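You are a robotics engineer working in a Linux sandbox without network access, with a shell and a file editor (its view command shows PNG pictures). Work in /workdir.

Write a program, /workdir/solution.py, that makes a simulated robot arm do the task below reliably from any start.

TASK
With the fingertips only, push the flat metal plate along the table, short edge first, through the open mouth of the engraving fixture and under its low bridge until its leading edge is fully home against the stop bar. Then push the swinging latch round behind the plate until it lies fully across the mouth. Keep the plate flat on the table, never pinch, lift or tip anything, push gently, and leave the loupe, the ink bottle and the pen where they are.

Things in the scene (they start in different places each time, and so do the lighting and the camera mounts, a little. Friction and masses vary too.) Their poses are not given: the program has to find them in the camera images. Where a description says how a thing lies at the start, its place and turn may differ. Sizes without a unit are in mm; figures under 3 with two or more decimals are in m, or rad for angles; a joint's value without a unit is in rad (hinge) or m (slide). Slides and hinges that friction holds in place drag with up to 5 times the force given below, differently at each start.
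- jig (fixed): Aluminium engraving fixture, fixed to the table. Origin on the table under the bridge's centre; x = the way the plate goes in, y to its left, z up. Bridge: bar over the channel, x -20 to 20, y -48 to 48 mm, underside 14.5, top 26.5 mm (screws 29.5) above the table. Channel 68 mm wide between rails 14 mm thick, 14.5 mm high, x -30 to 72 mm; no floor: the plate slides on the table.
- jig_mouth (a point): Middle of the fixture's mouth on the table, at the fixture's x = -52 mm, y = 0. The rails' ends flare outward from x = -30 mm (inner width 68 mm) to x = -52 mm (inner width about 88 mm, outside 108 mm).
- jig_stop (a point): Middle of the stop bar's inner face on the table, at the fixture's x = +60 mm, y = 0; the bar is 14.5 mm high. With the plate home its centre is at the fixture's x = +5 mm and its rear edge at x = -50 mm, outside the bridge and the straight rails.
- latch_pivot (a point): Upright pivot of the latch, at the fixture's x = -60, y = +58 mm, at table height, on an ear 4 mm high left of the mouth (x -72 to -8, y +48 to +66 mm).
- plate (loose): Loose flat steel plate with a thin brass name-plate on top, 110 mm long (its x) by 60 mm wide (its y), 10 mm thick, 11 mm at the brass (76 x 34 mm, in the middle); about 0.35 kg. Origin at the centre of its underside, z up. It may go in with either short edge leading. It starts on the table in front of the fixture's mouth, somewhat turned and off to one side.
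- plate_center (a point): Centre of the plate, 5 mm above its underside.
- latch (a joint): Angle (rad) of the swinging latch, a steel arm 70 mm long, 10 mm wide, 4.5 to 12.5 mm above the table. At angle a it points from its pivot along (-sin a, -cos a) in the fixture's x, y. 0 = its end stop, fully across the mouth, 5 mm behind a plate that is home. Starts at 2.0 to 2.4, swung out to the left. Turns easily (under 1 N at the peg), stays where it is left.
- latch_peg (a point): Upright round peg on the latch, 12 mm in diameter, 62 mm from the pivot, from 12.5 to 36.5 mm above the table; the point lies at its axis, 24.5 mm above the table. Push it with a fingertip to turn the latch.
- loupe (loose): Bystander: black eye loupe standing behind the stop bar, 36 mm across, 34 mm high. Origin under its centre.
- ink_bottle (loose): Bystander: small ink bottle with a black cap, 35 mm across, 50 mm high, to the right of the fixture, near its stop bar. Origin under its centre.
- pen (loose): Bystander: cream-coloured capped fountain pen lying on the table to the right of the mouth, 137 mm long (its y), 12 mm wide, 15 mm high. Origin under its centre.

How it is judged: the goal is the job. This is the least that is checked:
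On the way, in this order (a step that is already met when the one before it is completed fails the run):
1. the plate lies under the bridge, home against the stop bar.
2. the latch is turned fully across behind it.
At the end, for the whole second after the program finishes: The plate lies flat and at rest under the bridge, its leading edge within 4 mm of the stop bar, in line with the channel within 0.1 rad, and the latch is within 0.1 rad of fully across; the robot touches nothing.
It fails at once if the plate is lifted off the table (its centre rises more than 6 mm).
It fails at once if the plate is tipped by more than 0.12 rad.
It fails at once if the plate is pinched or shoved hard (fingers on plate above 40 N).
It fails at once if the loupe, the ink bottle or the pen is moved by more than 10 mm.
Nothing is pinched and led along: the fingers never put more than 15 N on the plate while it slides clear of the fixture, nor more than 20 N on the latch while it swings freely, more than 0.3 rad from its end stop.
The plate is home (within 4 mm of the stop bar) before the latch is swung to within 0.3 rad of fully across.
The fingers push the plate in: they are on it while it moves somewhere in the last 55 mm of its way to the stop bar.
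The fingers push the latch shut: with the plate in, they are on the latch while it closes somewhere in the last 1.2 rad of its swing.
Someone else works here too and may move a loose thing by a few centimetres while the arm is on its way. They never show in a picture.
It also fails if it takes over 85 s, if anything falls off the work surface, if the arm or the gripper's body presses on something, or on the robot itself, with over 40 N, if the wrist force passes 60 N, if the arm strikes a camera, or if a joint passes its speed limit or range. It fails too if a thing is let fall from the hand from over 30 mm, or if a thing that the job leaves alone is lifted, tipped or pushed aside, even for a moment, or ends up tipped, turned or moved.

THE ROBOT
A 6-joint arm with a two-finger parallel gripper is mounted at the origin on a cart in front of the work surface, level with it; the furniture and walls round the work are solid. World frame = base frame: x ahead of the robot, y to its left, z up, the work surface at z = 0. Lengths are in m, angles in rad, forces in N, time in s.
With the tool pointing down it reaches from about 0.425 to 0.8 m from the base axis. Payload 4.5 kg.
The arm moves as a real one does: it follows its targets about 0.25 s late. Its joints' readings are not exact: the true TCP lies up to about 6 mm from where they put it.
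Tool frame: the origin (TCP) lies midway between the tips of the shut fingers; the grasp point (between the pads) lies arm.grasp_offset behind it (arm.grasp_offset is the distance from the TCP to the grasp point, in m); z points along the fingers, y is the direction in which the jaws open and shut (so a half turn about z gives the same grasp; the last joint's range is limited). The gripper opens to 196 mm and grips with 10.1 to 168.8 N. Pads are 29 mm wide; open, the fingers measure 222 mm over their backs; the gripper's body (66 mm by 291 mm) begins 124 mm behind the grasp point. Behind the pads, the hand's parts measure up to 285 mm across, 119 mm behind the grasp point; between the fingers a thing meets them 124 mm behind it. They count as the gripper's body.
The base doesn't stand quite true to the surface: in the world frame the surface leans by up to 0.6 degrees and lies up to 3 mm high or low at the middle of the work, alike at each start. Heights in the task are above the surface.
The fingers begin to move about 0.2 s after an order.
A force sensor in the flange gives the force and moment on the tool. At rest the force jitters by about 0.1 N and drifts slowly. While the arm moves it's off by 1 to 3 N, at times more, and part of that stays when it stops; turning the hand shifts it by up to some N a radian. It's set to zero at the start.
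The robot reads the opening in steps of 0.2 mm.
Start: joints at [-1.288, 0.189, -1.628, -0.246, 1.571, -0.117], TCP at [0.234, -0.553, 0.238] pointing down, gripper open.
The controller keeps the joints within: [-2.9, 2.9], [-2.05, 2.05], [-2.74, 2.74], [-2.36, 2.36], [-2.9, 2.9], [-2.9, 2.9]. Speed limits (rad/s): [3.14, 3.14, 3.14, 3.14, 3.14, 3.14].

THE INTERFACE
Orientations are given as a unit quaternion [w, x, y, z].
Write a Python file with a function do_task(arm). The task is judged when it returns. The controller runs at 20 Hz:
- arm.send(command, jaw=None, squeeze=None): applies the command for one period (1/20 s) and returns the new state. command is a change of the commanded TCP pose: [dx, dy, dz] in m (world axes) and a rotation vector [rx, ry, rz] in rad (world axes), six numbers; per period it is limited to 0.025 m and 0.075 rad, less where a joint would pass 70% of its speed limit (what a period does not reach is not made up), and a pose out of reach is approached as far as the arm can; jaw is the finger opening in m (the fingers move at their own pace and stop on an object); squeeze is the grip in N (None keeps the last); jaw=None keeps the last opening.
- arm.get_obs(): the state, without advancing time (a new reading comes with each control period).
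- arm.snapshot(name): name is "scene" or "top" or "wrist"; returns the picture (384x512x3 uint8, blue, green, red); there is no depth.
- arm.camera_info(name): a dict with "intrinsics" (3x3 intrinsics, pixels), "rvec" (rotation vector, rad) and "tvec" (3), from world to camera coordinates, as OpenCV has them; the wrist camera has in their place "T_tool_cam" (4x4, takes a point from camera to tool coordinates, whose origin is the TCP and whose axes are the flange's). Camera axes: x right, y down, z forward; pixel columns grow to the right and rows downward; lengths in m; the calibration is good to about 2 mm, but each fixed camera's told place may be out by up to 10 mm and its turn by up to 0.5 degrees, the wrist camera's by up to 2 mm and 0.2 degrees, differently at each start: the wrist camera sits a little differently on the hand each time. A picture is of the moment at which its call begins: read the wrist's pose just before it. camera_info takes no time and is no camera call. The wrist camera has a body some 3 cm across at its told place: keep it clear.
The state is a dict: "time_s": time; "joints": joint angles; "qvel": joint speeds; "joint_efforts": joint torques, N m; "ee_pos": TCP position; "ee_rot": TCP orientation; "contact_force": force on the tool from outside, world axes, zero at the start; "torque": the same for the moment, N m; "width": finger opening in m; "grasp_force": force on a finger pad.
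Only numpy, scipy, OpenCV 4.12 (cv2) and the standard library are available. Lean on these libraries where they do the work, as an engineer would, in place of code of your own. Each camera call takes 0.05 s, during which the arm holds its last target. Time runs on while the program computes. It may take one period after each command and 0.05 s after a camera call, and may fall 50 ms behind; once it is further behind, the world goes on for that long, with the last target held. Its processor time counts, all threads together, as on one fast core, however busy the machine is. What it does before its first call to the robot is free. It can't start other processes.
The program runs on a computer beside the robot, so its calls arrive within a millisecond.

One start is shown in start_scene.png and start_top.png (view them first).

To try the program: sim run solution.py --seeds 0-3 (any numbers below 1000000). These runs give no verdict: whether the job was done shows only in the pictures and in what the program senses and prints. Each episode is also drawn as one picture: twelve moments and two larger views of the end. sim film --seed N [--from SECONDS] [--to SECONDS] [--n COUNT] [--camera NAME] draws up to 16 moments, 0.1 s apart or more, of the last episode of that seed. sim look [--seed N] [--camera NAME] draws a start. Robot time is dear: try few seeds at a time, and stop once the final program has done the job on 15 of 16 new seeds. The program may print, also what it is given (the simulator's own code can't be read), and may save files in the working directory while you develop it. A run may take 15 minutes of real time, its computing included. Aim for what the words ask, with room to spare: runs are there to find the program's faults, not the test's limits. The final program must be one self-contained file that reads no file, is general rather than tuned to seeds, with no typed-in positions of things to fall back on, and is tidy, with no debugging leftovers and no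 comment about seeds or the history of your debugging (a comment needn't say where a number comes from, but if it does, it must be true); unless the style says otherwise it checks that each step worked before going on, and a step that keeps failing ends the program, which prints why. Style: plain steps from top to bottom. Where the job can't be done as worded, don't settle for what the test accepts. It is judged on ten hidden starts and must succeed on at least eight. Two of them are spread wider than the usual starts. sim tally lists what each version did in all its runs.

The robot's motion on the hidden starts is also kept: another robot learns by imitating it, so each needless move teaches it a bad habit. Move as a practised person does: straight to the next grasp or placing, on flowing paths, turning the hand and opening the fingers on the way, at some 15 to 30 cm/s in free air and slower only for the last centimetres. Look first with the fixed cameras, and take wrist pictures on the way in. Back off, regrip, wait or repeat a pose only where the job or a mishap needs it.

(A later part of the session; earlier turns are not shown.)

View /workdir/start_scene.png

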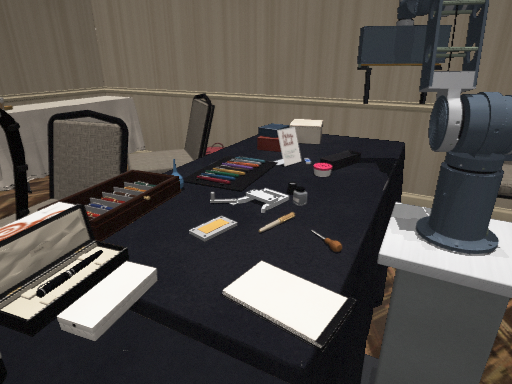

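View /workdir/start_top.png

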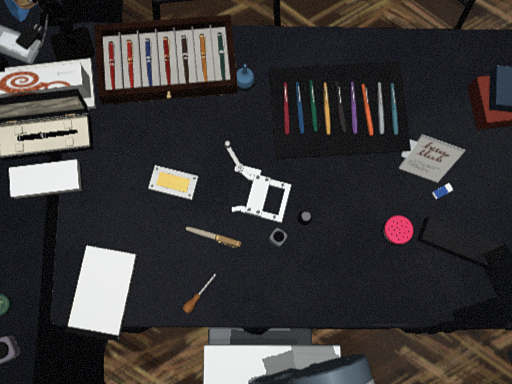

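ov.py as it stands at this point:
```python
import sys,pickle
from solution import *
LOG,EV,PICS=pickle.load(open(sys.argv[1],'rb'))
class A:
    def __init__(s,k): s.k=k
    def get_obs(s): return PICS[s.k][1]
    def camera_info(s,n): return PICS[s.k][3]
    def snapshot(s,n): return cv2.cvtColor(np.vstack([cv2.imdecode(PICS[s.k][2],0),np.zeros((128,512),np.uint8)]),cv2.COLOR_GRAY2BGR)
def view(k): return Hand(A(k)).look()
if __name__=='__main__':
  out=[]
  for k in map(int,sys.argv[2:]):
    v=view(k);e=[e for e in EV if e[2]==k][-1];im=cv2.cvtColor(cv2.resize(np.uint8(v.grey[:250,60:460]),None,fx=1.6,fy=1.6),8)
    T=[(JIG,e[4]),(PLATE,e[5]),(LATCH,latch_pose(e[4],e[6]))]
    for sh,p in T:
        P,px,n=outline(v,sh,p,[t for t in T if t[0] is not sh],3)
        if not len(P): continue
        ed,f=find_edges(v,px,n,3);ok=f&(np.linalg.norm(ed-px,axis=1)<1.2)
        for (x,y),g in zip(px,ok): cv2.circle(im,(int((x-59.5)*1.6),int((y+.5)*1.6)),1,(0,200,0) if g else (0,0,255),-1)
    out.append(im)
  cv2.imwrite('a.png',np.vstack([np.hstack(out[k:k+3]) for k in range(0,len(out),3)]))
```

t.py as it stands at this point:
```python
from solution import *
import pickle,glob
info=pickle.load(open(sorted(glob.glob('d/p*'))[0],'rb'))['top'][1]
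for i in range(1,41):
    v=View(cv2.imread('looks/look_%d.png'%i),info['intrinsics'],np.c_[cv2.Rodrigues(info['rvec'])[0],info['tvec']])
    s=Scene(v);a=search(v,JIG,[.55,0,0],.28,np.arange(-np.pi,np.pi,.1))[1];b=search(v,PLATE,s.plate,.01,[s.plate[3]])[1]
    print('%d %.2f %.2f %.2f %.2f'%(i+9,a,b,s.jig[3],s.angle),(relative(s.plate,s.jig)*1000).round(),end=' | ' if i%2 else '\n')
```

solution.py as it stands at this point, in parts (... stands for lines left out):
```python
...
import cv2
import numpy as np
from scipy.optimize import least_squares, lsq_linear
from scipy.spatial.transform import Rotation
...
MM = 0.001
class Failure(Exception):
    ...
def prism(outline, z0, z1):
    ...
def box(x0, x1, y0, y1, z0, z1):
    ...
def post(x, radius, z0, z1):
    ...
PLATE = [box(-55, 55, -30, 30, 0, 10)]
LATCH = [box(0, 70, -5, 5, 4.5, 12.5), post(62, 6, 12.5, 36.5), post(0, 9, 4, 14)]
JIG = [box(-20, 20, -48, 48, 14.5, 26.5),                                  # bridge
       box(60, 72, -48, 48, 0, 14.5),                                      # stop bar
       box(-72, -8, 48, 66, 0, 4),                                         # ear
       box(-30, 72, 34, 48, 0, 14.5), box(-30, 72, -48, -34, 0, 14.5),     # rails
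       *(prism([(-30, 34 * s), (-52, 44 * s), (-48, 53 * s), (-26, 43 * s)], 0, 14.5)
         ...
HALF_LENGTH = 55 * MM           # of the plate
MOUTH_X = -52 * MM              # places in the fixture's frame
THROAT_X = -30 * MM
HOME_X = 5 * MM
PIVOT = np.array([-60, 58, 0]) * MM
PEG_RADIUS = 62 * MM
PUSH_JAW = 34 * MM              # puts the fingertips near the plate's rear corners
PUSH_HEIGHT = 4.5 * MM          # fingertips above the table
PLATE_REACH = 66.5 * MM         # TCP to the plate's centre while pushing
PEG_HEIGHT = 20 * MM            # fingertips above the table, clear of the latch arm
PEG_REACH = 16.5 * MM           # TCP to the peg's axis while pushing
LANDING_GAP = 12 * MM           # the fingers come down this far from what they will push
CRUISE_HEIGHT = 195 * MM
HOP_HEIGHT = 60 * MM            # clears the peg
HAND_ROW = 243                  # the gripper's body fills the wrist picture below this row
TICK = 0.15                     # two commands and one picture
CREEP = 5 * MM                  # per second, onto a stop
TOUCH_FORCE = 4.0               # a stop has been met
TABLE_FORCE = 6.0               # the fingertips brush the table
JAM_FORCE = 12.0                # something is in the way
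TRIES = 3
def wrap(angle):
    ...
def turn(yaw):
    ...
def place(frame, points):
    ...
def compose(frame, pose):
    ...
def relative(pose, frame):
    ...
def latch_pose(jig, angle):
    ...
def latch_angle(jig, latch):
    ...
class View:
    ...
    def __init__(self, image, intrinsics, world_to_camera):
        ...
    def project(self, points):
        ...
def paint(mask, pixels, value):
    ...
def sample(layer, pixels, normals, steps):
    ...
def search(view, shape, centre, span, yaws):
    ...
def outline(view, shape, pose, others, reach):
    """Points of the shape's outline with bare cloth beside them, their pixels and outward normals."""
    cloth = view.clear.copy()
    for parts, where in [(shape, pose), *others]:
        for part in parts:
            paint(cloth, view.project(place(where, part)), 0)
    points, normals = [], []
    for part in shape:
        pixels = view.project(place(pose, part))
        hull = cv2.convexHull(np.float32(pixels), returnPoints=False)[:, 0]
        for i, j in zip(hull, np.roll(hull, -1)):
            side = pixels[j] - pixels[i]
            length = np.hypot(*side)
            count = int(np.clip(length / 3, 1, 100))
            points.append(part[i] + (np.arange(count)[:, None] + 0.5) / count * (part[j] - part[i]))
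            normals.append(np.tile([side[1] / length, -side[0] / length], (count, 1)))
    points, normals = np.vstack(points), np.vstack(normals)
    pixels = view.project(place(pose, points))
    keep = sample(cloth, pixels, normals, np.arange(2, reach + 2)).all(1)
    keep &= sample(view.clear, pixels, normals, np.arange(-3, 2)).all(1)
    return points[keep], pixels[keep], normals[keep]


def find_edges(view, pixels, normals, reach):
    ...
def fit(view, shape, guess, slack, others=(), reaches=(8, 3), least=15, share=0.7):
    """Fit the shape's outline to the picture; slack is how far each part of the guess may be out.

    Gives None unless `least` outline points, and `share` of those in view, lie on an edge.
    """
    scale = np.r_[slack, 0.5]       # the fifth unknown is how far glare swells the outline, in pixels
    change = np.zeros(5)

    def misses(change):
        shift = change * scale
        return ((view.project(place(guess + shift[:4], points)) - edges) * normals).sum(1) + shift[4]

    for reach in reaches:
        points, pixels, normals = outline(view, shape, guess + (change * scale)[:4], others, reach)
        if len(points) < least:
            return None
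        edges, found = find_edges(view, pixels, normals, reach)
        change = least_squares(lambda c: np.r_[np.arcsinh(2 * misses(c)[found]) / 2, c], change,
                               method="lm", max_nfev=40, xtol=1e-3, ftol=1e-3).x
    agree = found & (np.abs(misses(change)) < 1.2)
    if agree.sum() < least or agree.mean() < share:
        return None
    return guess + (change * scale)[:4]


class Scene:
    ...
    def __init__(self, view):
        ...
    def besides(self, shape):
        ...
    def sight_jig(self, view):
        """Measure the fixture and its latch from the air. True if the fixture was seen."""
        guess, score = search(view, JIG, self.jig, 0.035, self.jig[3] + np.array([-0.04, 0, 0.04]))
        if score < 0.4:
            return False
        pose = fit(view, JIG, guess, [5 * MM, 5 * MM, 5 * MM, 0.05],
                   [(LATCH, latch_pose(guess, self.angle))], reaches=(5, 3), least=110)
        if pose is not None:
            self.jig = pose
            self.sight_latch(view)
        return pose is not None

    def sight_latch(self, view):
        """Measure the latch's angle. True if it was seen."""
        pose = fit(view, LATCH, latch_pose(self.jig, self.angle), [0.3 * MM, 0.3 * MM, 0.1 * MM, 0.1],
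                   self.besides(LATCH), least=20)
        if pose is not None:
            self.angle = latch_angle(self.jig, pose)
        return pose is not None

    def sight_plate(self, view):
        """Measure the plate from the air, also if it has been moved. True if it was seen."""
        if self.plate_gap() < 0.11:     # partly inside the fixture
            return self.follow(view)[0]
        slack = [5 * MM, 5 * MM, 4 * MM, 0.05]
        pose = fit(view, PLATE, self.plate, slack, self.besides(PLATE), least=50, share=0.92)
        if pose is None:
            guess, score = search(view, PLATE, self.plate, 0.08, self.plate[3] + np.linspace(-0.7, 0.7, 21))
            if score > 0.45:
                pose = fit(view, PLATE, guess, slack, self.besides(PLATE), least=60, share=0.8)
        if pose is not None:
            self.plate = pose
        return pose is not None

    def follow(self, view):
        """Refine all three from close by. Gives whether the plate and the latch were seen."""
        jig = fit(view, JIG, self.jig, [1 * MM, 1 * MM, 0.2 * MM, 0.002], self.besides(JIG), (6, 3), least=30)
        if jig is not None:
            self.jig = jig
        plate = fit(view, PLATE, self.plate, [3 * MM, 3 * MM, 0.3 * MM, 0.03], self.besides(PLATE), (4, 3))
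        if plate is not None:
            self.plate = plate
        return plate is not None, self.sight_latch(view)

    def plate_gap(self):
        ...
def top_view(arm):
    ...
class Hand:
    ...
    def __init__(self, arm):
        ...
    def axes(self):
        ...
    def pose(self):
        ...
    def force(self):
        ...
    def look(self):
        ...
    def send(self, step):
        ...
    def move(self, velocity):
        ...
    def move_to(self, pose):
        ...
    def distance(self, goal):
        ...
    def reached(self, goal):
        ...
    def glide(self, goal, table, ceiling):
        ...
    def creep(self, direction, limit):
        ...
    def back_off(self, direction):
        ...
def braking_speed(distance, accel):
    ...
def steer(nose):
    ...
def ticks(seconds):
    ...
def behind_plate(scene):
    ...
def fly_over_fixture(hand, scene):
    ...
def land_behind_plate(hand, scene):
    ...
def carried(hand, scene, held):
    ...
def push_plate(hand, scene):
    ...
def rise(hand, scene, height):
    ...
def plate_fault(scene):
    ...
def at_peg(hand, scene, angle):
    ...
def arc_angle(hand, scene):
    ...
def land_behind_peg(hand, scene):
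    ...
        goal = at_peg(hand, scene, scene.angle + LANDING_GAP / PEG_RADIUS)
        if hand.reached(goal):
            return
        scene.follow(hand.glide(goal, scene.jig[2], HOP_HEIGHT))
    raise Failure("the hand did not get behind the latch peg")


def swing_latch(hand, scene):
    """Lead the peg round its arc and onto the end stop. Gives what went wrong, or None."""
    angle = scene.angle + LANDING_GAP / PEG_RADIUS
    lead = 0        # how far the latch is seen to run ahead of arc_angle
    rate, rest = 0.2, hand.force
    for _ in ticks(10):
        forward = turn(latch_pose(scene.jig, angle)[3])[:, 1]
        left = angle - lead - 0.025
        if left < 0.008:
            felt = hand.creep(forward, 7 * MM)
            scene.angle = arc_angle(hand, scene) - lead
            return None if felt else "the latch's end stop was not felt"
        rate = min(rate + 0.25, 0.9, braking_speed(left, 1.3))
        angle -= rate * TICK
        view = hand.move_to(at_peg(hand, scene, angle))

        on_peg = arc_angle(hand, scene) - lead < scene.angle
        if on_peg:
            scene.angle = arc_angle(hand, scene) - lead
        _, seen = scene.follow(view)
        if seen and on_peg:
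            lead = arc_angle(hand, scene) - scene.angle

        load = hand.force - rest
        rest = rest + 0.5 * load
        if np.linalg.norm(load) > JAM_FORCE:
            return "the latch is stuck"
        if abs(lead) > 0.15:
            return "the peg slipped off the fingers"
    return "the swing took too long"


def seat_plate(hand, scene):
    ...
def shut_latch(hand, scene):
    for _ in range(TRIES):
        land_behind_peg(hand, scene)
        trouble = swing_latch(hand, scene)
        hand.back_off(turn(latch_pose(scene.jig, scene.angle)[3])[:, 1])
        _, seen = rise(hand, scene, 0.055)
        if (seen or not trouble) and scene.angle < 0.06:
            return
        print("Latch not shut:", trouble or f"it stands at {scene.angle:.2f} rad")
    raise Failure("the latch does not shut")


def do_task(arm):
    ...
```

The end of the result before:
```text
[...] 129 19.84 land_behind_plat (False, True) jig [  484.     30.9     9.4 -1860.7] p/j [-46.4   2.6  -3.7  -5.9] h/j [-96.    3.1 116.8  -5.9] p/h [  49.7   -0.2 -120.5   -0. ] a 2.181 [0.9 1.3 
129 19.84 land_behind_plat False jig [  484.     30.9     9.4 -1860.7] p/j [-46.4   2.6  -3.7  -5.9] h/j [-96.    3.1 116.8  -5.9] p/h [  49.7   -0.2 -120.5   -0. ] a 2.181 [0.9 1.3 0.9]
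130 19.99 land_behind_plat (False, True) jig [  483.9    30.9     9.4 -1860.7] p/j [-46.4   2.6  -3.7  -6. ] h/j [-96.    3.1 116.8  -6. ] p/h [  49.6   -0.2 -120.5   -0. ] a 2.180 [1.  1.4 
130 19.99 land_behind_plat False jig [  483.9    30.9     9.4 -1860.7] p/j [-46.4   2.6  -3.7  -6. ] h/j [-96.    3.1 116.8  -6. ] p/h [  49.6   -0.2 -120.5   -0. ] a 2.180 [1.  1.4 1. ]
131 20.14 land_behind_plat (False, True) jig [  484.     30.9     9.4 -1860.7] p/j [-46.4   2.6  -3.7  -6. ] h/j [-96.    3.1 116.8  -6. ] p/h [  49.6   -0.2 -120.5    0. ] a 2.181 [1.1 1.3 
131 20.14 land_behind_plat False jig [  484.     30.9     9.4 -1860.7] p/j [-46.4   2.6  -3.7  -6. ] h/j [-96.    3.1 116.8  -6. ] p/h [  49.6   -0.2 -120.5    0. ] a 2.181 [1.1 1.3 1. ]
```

```bash
cd /workdir; cat > t.py <<'E'
import sys,glob,pickle,importlib
from solution import *
sys.argv=['',sorted(glob.glob('d/r_*'))[0]]
import ov
cfgs=[([1,1,.2],.002,(6,3),.7),([2,2,.2],.002,(10,5,3),.7),([3,3,.2],.002,(10,5,3),.6),([3,3,.2],.002,(12,6,3),.65)]
res=[[] for c in cfgs]
for fn in sorted(glob.glob('d/r_*'))[::2]+['d/r_218487_2110.pkl']:
    ov.LOG,ov.EV,ov.PICS=pickle.load(open(fn,'rb'))
    E=[e for e in ov.EV if e[1]=='push_plate' and e[0]=='follow' and relative(e[5],e[4])[0]>-.125]
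    V=[ov.view(e[2]) for e in E];ref=E[-1][4]
    line=''
    for c,r in zip(cfgs,res):
        ok=[]
        for dx,dy in((0,0),(.004,0),(-.004,0),(0,.004),(0,-.004),(.003,-.003)):
            j=ref+[dx,dy,0,0];first=None;w=0
            for e,v in zip(E,V):
                p=fit(v,JIG,j,[*np.array(c[0])*MM,c[1]],[(PLATE,e[5]),(LATCH,latch_pose(j,e[6]))],c[2],least=30,share=c[3])
                if p is not None:
                    j=p;w=max(w,np.hypot(*(j-ref)[:2]))
                    if first is None:first=relative(e[5],ref)[0]
            ok.append(((first or .02)*1000,np.hypot(*(j-ref)[:2])*1000,w*1000))
        line+=' | first %4.0f end %.1f worst %.1f'%tuple(np.max(ok,0))
    print(fn[-8:],line)
E
python3 t.py
```

```text
1587.pkl  | first  -92 end 0.0 worst 2.2 | first -103 end 0.0 worst 1.2 | first -103 end 0.0 worst 1.3 | first -103 end 0.0 worst 1.2
1638.pkl  | first  -77 end 0.0 worst 1.8 | first  -98 end 0.0 worst 1.4 | first  -98 end 0.0 worst 1.4 | first  -98 end 0.0 worst 1.4
1678.pkl  | first  -90 end 0.0 worst 1.1 | first -101 end 0.0 worst 1.0 | first -101 end 0.0 worst 1.0 | first -101 end 0.0 worst 1.0
1670.pkl  | first  -90 end 0.1 worst 1.0 | first -101 end 0.1 worst 1.0 | first -101 end 0.1 worst 1.0 | first -101 end 0.1 worst 1.0
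1834.pkl  | first  -38 end 0.1 worst 0.6 | first  -48 end 0.1 worst 0.8 | first  -59 end 0.2 worst 0.8 | first  -48 end 0.2 worst 0.8
1863.pkl  | first  -46 end 0.1 worst 1.8 | first  -98 end 0.1 worst 1.6 | first  -98 end 0.1 worst 1.5 | first  -98 end 0.1 worst 1.6
1871.pkl  | first  -44 end 0.0 worst 0.8 | first  -44 end 0.0 worst 0.7 | first  -97 end 0.0 worst 0.7 | first  -97 end 0.0 worst 0.7
1995.pkl  | first  -49 end 0.1 worst 1.9 | first -100 end 0.1 worst 1.8 | first -100 end 0.1 worst 1.8 | first -100 end 0.1 worst 1.8
1993.pkl  | first  -51 end 0.0 worst 2.3 | first  -93 end 0.0 worst 1.6 | first  -93 end 0.0 worst 1.2 | first  -93 end 0.0 worst 1.2
2110.pkl  | first   20 end 4.2 worst 0.0 | first   20 end 4.2 worst 0.0 | first  -87 end 8.1 worst 8.1 | first   20 end 4.2 worst 0.0
2110.pkl  | first   20 end 4.2 worst 0.0 | first   20 end 4.2 worst 0.0 | first  -87 end 8.1 worst 8.1 | first   20 end 4.2 worst 0.0
```

```bash
cd /workdir; python3 ov.py d/r_218487_2110.pkl 18 19 59 61 63 64 65 68 70
```

View /workdir/a.png

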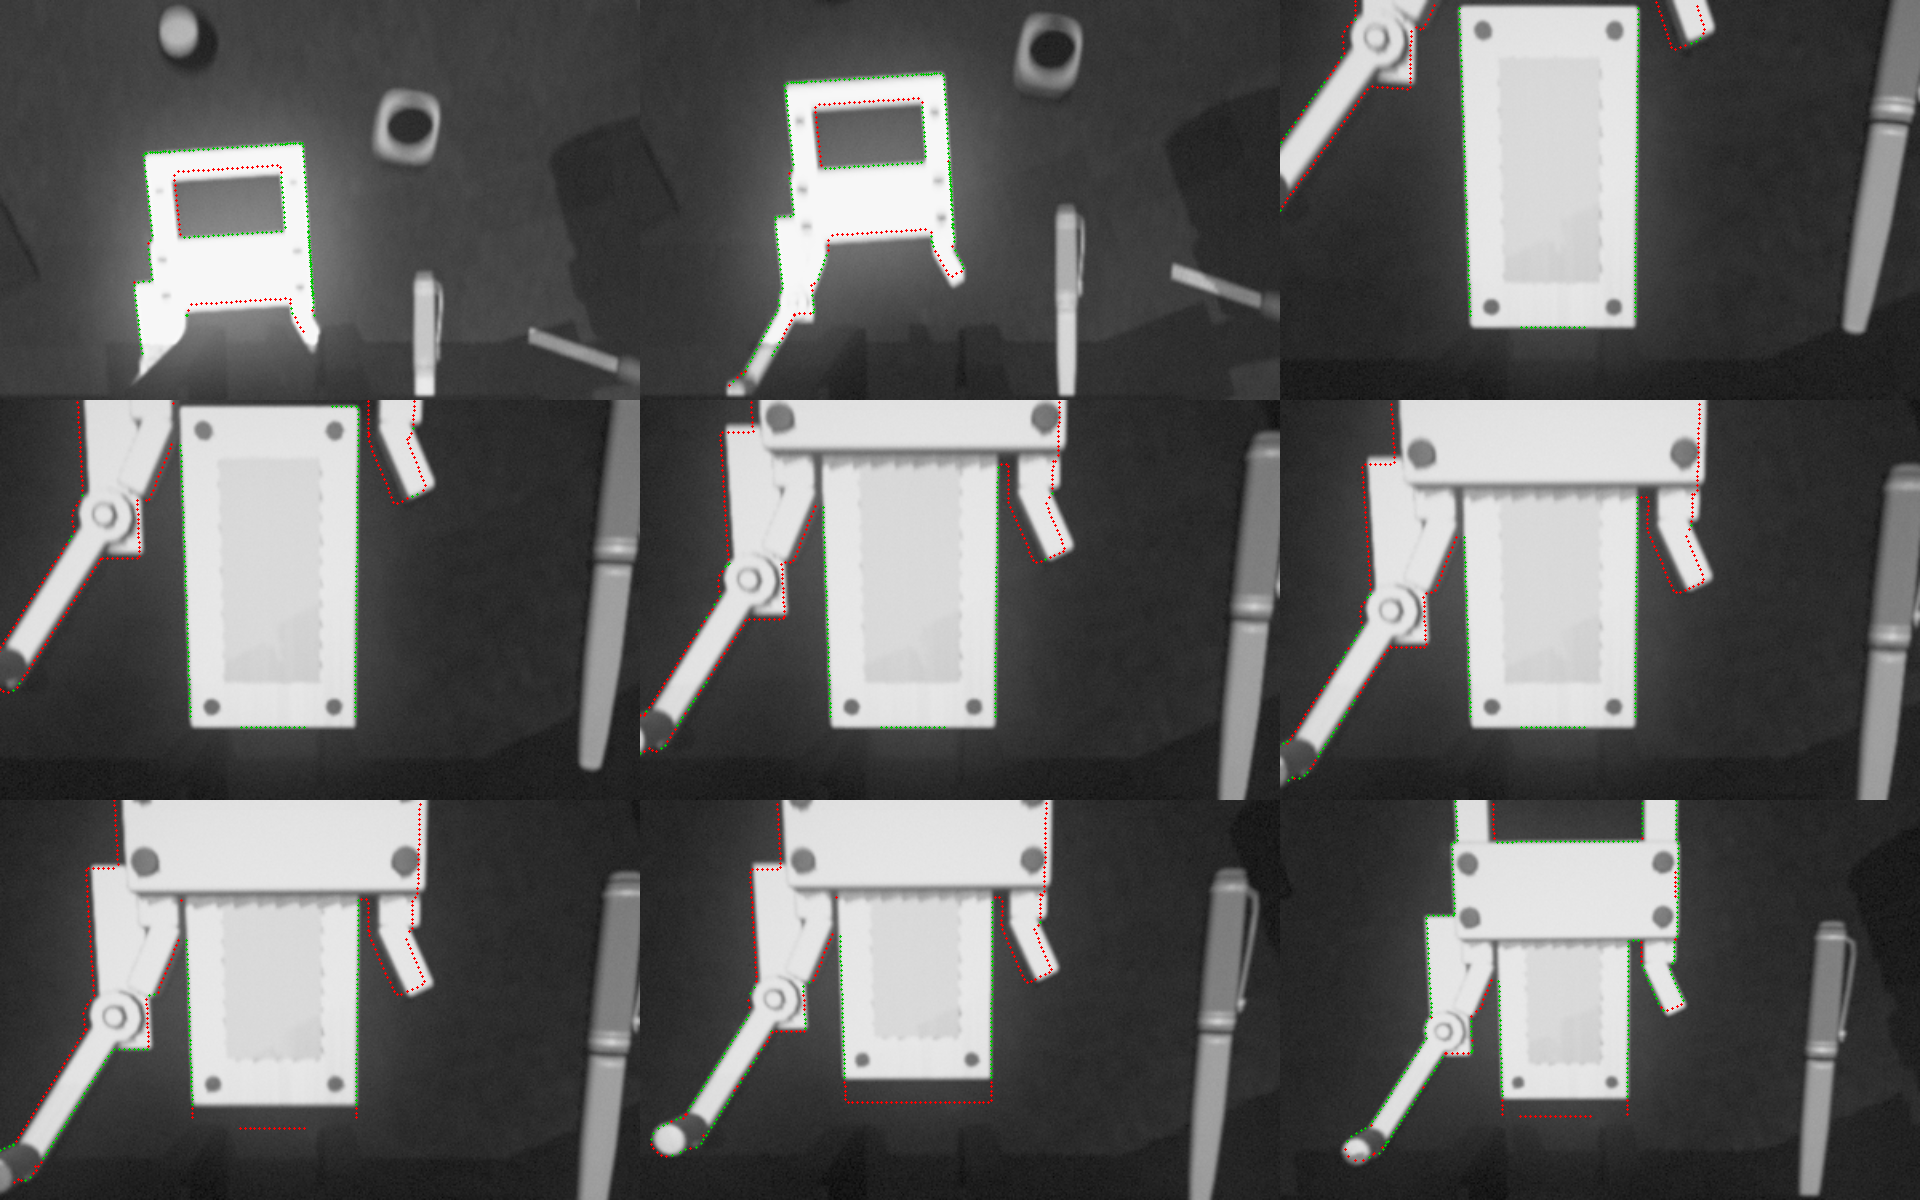

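```bash
cd /workdir; cat > t2.py <<'E'
import sys,glob,pickle
sys.argv=['','d/r_218487_2110.pkl']
import ov
src=open('solution.py').read().replace("    agree = found","    print('   n',len(points),'found %.2f'%found.mean(),'in',[(np.abs(misses(change))<t).mean().round(2) for t in (1.2,1.6,2)],(change*scale*1000).round(1));DBG.append((edges,found,misses(change)))\n    agree = found")
DBG=[];exec(src)
out=[]
for k in (18,19,59,61,63,64):
    v=ov.view(k);e=[e for e in ov.EV if e[2]==k][-1]
    for sl,re in ((1,(6,3)),(3,(10,5,3))):
        print(k,fit(v,JIG,e[4],[sl*MM,sl*MM,.2*MM,.002],[(PLATE,e[5]),(LATCH,latch_pose(e[4],e[6]))],re) is not None)
    im=cv2.cvtColor(cv2.resize(np.uint8(v.grey[:250,100:360]),None,fx=2.4,fy=2.4),8)
    for (x,y),f,m in zip(*DBG[-1]): cv2.circle(im,(int((x-99.5)*2.4),int((y+.5)*2.4)),2,(255,0,0) if not f else (0,200,0) if abs(m)<1.2 else (0,0,255),-1)
    out.append(im)
cv2.imwrite('a.png',np.vstack([np.hstack(out[k:k+3]) for k in range(0,len(out),3)]))
print(ov.view(63).grey[60,150:185].astype(int)); print(ov.view(18).grey[130,150:200].astype(int))
E
python3 t2.py
```

View /workdir/a.png

```text
   n 246 found 0.81 in [np.float64(0.75), np.float64(0.78), np.float64(0.82)] [-0.  -0.  -0.  -0.  33.2]
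18 True
   n 247 found 0.81 in [np.float64(0.75), np.float64(0.78), np.float64(0.82)] [-0.  -0.  -0.  -0.  33.5]
18 True
   n 276 found 0.89 in [np.float64(0.73), np.float64(0.74), np.float64(0.76)] [ -0.    0.   -0.   -0.  394.6]
19 True
   n 276 found 0.89 in [np.float64(0.73), np.float64(0.74), np.float64(0.76)] [  0.    0.   -0.   -0.  394.8]
19 True
   n 57 found 0.81 in [np.float64(0.72), np.float64(0.75), np.float64(0.77)] [-2.40e+00 -7.00e-01  1.00e-01 -1.00e-01 -7.29e+02]
59 False
   n 57 found 0.81 in [np.float64(0.74), np.float64(0.77), np.float64(0.77)] [-2.50e+00 -8.00e-01  1.00e-01 -2.00e-01 -6.84e+02]
59 False
   n 104 found 0.85 in [np.float64(0.57), np.float64(0.58), np.float64(0.71)] [-2.8 -0.9  0.2  0.2 40.1]
61 False
   n 102 found 0.85 in [np.float64(0.55), np.float64(0.56), np.float64(0.69)] [-2.9 -1.1  0.2  0.2 99.5]
61 False
   n 135 found 0.90 in [np.float64(0.56), np.float64(0.6), np.float64(0.7)] [ -2.8  -1.7   0.2   0.2 121.5]
63 False
   n 135 found 0.90 in [np.float64(0.53), np.float64(0.54), np.float64(0.66)] [-2.8 -1.9  0.2  0.2 44. ]
63 False
   n 146 found 0.96 in [np.float64(0.59), np.float64(0.61), np.float64(0.73)] [ -2.8  -1.8   0.3  -0.1 -49.2]
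64 False
   n 144 found 0.98 in [np.float64(0.59), np.float64(0.64), np.float64(0.73)] [  -2.8   -2.     0.3   -0.2 -107.9]
64 False
[223 228 229 228 229 228 228 229 228 228 228 228 227 228 228 226 222 199
 159 122 100  92  99 117 174 215 228 230 229 228 229 229 229 229 230]
[103 103 113 180 248 249 248 247 247 247 247 247 247 247 247 247 248 249
 240 173 137 122 115 116 118 121 119 121 121 118 120 121 122 125 120 123
 120 121 128 127 126 125 125 121 125 122 125 124 124 126]
```

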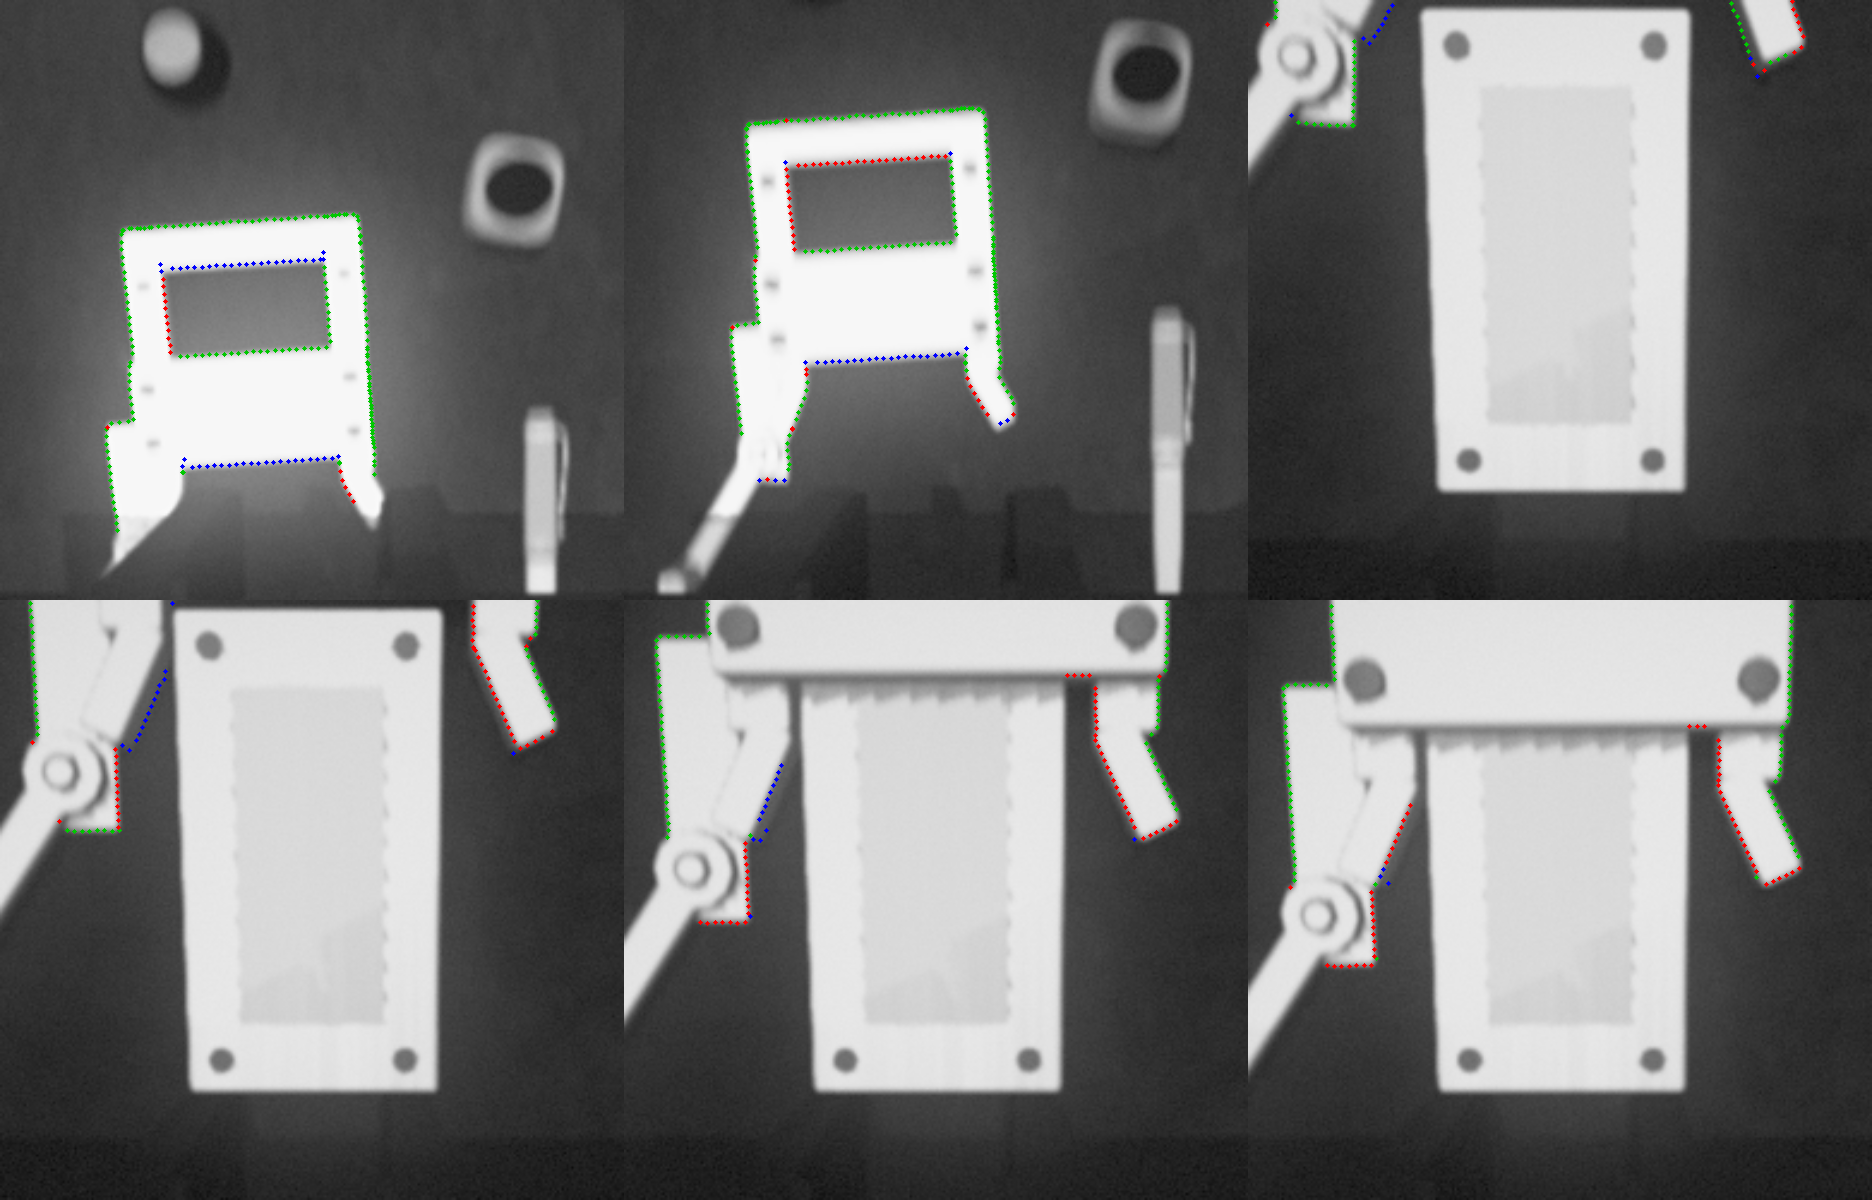

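```bash
cd /workdir; python3 - <<'E'
s=open('solution.py').read()
def rep(a,b):
    global s
    assert s.count(a)==1,a
    s=s.replace(a,b)
rep('''    """Points of the shape's outline with bare cloth beside them, their pixels and outward normals."""
''','''    """Points of the shape's outline with bare cloth beside them, their pixels and outward normals.

    Stretches where a side face shows are left out, as it may look as bright as the top or as dark as the cloth.
    """
''')
rep('''        pixels = view.project(place(pose, part))
        hull =''','''        pixels = view.project(place(pose, part))
        tops = view.project(place(pose, np.c_[part[:, :2], np.full(len(part), part[:, 2].max())]))
        hull =''')
rep('''            count = int(np.clip(length / 3, 1, 100))
''','''            normal = np.array([side[1], -side[0]]) / length
            face_shows = np.abs((pixels - tops)[[i, j]] @ normal).max() > 1.2
            count = 0 if face_shows else int(np.clip(length / 3, 1, 100))
''')
rep("np.tile([side[1] / length, -side[0] / length], (count, 1))","np.tile(normal, (count, 1))")
rep('''    points, normals = np.vstack(points), np.vstack(normals)
''','''    points, normals = np.vstack(points), np.vstack(normals)
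''')
rep("reaches=(5, 3), least=110)","reaches=(6, 4), least=80, share=0.55)")
rep("[1 * MM, 1 * MM, 0.2 * MM, 0.002], self.besides(JIG), (6, 3), least=30)","[2 * MM, 2 * MM, 0.2 * MM, 0.002], self.besides(JIG), (10, 5, 3), least=30)")
rep("self.besides(LATCH), least=20)","self.besides(LATCH))")
rep('''        if self.plate_gap() < 0.11:     # partly inside the fixture
            return self.follow(view)[0]
        slack = [5 * MM, 5 * MM, 4 * MM, 0.05]
''','''        if self.plate_gap() < 0.11:     # partly inside the fixture
            return self.follow(view)[0]
        slack = [5 * MM, 5 * MM, 4 * MM, 0.05]
''')
rep('''        plate = fit(view, PLATE, self.plate, [3 * MM, 3 * MM, 0.3 * MM, 0.03], self.besides(PLATE), (4, 3))
        if plate is not None:
            self.plate = plate
''','''        for further in (0, 4 * MM, 8 * MM, 12 * MM, -4 * MM):       # a push that is broken off runs on a little
            plate = fit(view, PLATE, compose(self.plate, [further, 0, 0, 0]), [3 * MM, 3 * MM, 0.3 * MM, 0.03],
                        self.besides(PLATE), (4, 3), share=0.85)
            if plate is not None:
                self.plate = plate
                break
''')
open('solution.py','w').write(s)
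E
cat > t.py <<'E'
import sys,glob,pickle,time
from solution import *
sys.argv=['',sorted(glob.glob('d/r_*'))[0]]
import ov
np.set_printoptions(precision=1,suppress=True,linewidth=220)
for fn in sorted(glob.glob('d/r_*')):
    ov.LOG,ov.EV,ov.PICS=pickle.load(open(fn,'rb'))
    sc=Scene.__new__(Scene);_,_,_,_,sc.jig,sc.plate,sc.angle=ov.EV[0];S={};dj=dp=da=0;last=None;tm=0;air=None;dz=0;zl=0
    for n,ph,k,r,j,p,a in ov.EV[1:]:
        if k==last or ov.PICS[k][2] is None: continue
        last=k;v=ov.view(k)
        if ph=='push_plate':
            sc.plate=np.r_[p[:2],sc.plate[2],p[3]]
            if air is None: air=sc.jig.copy();sc.jig[2]=sc.plate[2];zl=(sc.plate[2]-p[2])*1000
            ref=sc.jig.copy()
        if ph=='rise': sc.plate=np.r_[p[:2],sc.plate[2],p[3]]
        if ph in('swing_latch','rise'): sc.angle=a
        t=time.process_time();q=getattr(sc,n)(v);tm=max(tm,time.process_time()-t)
        c=str(int(q)) if not isinstance(q,tuple) else '.lpB'[int(q[1])+2*int(q[0])]
        S[ph]=S.get(ph,'')+c
        if n=='follow': dj=max(dj,np.hypot(*(sc.jig-j)[:2]));da=max(da,abs(sc.angle-a)) if ph=='swing_latch' else da
    print(fn[-8:-4],'air err',(relative(air,ref)*1000)[[0,1,3]],'dz %.1f dj %.1f da %.3f gap %.1f ang %.3f t %.3f'%(zl,dj*1000,da,sc.plate_gap()*1000,sc.angle,tm));print('    ',' '.join(x[-45:] for x in S.values()))
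E
python3 t.py
```

```text
1587 air err [-0.5  0.9  0.7] dz 0.0 dj 2.1 da 0.003 gap -0.1 ang -0.007 t 0.023
     000000000000001111 01111111 ppppppBBBBBBBBBBBBBBBBBp pBB pBBpBBBBB BBBBBBBBBBBBBBBBBBBB
1641 air err [-0.1  0.5  1.6] dz -0.0 dj 0.9 da 0.004 gap -0.0 ang -0.002 t 0.022
     00000000000000001111 001111111 pppppppBBBBBBBBBBBBBBBBB pBB BBBpBBBBB BBBBBBBBBBBBBBBBBBB
1638 air err [-0.1  0.3  0.7] dz 0.0 dj 1.2 da 0.003 gap -0.4 ang -0.003 t 0.021
     0000000000000011111 01111111 pppppppppBBBBBBBBBBBBBBBBB pBB BBBpBBBBB BBBBBBBBBBBBBBBBBBBB
1640 air err [ 0.6  0.7 -0.9] dz -0.0 dj 1.0 da 0.004 gap -0.4 ang -0.001 t 0.020
     00000000000001111 0011111111 ppppppppBBBBBBBBBBBBBBBBBBp pBB BpBpBBBB BBBBBBBBBBBBBBBBBBB
1678 air err [0.4 0.4 0.3] dz 0.0 dj 1.3 da 0.003 gap -0.2 ang -0.003 t 0.023
     0000000000000011111 0011111111 pppppppppppBBBBBBBBBBBBBBBB pBB BBBppBBBBB BBBBBBBBBBBBBBBBBBBBB
1639 air err [-2.   1.3 -0.5] dz -0.0 dj 2.2 da 0.004 gap 0.1 ang 0.001 t 0.022
     00000000000001111 011111111 ppppppppppBBpBBBBBBBBBBBB pBB BBBpBBBBB BBBBBBBBBBBBBBBBBBB
1670 air err [-1.3 -0.3  1.2] dz -0.0 dj 2.6 da 0.005 gap 0.4 ang 0.003 t 0.019
     000000000001111 0011111111 ppppppppppBBBBBBBBBBBBBBB pBB BBBpBBBBB BBBBBBBBBBBBBBBBBBB
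1832 air err [-0.5  0.6  0.1] dz -0.0 dj 1.5 da 0.004 gap -0.0 ang -0.004 t 0.019
     0000000000000001111 01111111 ppppppppppBBBBBBBBBBBBBB BBB BBBppBBBBB BBBBBBBBBBBBBBBBBBBBB
1834 air err [0.9 0.3 0.2] dz 0.0 dj 1.5 da 0.003 gap -0.4 ang -0.003 t 0.020
     0000000000001111 01111111111 pppppppppBBBBBBBBBBBBBBB pBB BBBppBBBB BBBBBBBBBBBBBBBBBBBB
1833 air err [-0.7  1.1 -0.7] dz 0.0 dj 1.2 da 0.013 gap -0.2 ang -0.002 t 0.019
     00000000000000001111 001111111 pppppppppBBBBBBBBBBBBBBBBB pBB BBBppBBBBB BBBBBBBBBBBBBBBBBBBBB
1863 air err [-0.4  0.5 -0.7] dz -0.0 dj 0.9 da 0.004 gap -0.2 ang 0.000 t 0.023
     0000000000000001111 001111111 ppppppppBBBBBBBBBBBBBBBBBp pBB BBBpBBBBB BBBBBBBBBBBBBBBBBBBB
1831 air err [-4.8 -0.2 -0.4] dz -0.0 dj 4.3 da 0.003 gap 0.1 ang 0.004 t 0.021
     000000000000000001111 01111111 pppppppppppppBBBBBBBBBB pBB pBBppBBBB BBBBBBBBBBBBBBBBBBBB
1871 air err [-1.2  1.5  0.3] dz -0.0 dj 1.6 da 0.004 gap -0.1 ang -0.002 t 0.019
     0000000000000001111 001111111 ppppppppppBBBBBBBBBBBBBBB pBB BBBpBBBBB BBBBBBBBBBBBBBBBBBBB
1994 air err [ 0.9  0.1 -1.5] dz 0.0 dj 1.6 da 0.004 gap -0.2 ang -0.003 t 0.021
     0000000000111 00001111111 pppppppppppppBBBBBBBBBBBBBB pBB BBBppBBBBB BBBBBBBBBBBBBBBBBBBBB
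1995 air err [0.5 1.1 0.8] dz 0.0 dj 1.8 da 0.004 gap -0.6 ang -0.004 t 0.021
     0000000000011 00011111111 ppppppppppppBpBBBBBBBBBBB pBB pBBpBBBBB BBBBBBBBBBBBBBBBBBBB
1990 air err [ 0.9  0.5 -0.4] dz 0.0 dj 1.4 da 0.004 gap -0.4 ang 0.000 t 0.035
     00000001111 00001111111 ppppppppppppBBBBBBBBBBBBlBlB pBB BpBpBBBB BBBBBBBBBBBBBBBBBBB
1993 air err [1.2 0.5 1.9] dz 0.0 dj 2.9 da 0.003 gap -0.1 ang -0.003 t 0.019
     000000000111 0000111111 pppppppppppppppppBBBBBBBBBp pBB ppBpBBBB BBBBBBBBBBBBBBBBBB
2109 air err [-2.4  1.7 -1.1] dz -0.0 dj 3.0 da 0.003 gap 0.4 ang 0.003 t 0.024
     000000000000000011 000011111111111111111111BBBB pppppppppppppppppppBBBBBBBBBBBBBB pBpBBBB BBBppBBBBBBBBB BBBBBBBBBBBBBBBBBBBBBBBB
2110 air err [-2.   2.1 -1. ] dz -0.0 dj 3.1 da 0.000 gap 42.4 ang 2.181 t 0.025
     0000000000000000111 BBBBBBBBBBBBBBBBBBBBBBBBBBBBBBBBBBBBBBBBBBBBB pppppppppppppppppBBBBB pB
```

```bash
cd /workdir; sed -i 's/(0, 4 \* MM, 8 \* MM, 12 \* MM, -4 \* MM):      /(0, 4 * MM, 8 * MM, 12 * MM):/' solution.py; sed "s#sorted(glob.glob('d/r_\*')):#glob.glob('d/r_*1831*'):#; s#        c=str#        print(k,ph[:6],q,(sc.jig*1000),(j*1000))\n        c=str#" t.py > t2.py; python3 t2.py | sed -n '17,22p;38,56p'; python3 ov.py d/r_*1831* 19 20 21 41 43 45
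```

View /workdir/a.png

```text
17 fly_ov False [  475.     55.      0.  -1861.6] [  475.     55.      0.  -1861.6]
18 fly_ov True [  482.5    73.1     3.6 -1862.6] [  482.2    72.8     7.3 -1862. ]
19 fly_ov True [  481.9    73.1     6.2 -1865.2] [  482.2    72.8     7.3 -1862. ]
20 fly_ov True [  481.3    72.6     8.7 -1862.8] [  481.4    72.6     8.3 -1862.4]
21 fly_ov True [  481.9    75.9     6.6 -1862.2] [  481.8    75.4     8.  -1861.3]
22 land_b False [  481.9    75.9     6.6 -1862.2] [  481.8    75.4     8.  -1861.3]
38 push_p (True, False) [  481.9    75.9     4.  -1862.2] [  481.8    75.4     4.  -1861.3]
39 push_p (True, False) [  481.9    75.9     4.  -1862.2] [  481.8    75.4     4.  -1861.3]
40 push_p (True, False) [  481.9    75.9     4.  -1862.2] [  481.8    75.4     4.  -1861.3]
41 push_p (True, False) [  481.9    75.9     4.  -1862.2] [  481.8    75.4     4.  -1861.3]
42 push_p (True, False) [  481.9    75.9     4.  -1862.2] [  481.8    75.4     4.  -1861.3]
43 push_p (True, True) [  480.2    71.3     4.  -1862.2] [  481.8    75.4     4.  -1861.3]
44 push_p (True, True) [  480.3    71.5     4.  -1862.4] [  481.8    75.4     4.  -1861.3]
45 push_p (True, True) [  480.4    71.4     4.  -1862.5] [  481.8    75.4     4.  -1861.3]
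46 push_p (True, True) [  480.5    71.4     4.  -1862.5] [  481.8    75.4     4.  -1861.3]
47 push_p (True, True) [  480.5    71.4     4.  -1862.9] [  480.5    71.3     4.2 -1862.2]
48 push_p (True, True) [  480.6    71.4     4.  -1863.2] [  480.4    71.      4.3 -1862.5]
49 push_p (True, True) [  480.6    71.2     4.  -1862.9] [  480.5    71.1     4.4 -1862.9]
50 push_p (True, True) [  480.7    71.1     4.1 -1862.2] [  480.6    71.2     4.6 -1862.9]
51 push_p (True, True) [  480.8    71.2     4.1 -1861.8] [  480.7    71.3     4.7 -1863.2]
52 push_p (True, True) [  480.9    71.4     4.2 -1861.9] [  480.8    71.4     4.8 -1863.1]
53 rise (True, False) [  481.     72.1     4.2 -1861.7] [  480.9    72.      4.9 -1862.9]
54 land_b (True, False) [  481.3    72.      4.3 -1862. ] [  481.2    71.9     5.1 -1863.7]
55 land_b (True, True) [  481.8    72.      4.4 -1864. ] [  481.8    71.9     5.3 -1866.4]
56 land_b (True, True) [  482.8    72.2     4.5 -1865.8] [  481.8    71.9     5.3 -1866.4]
```

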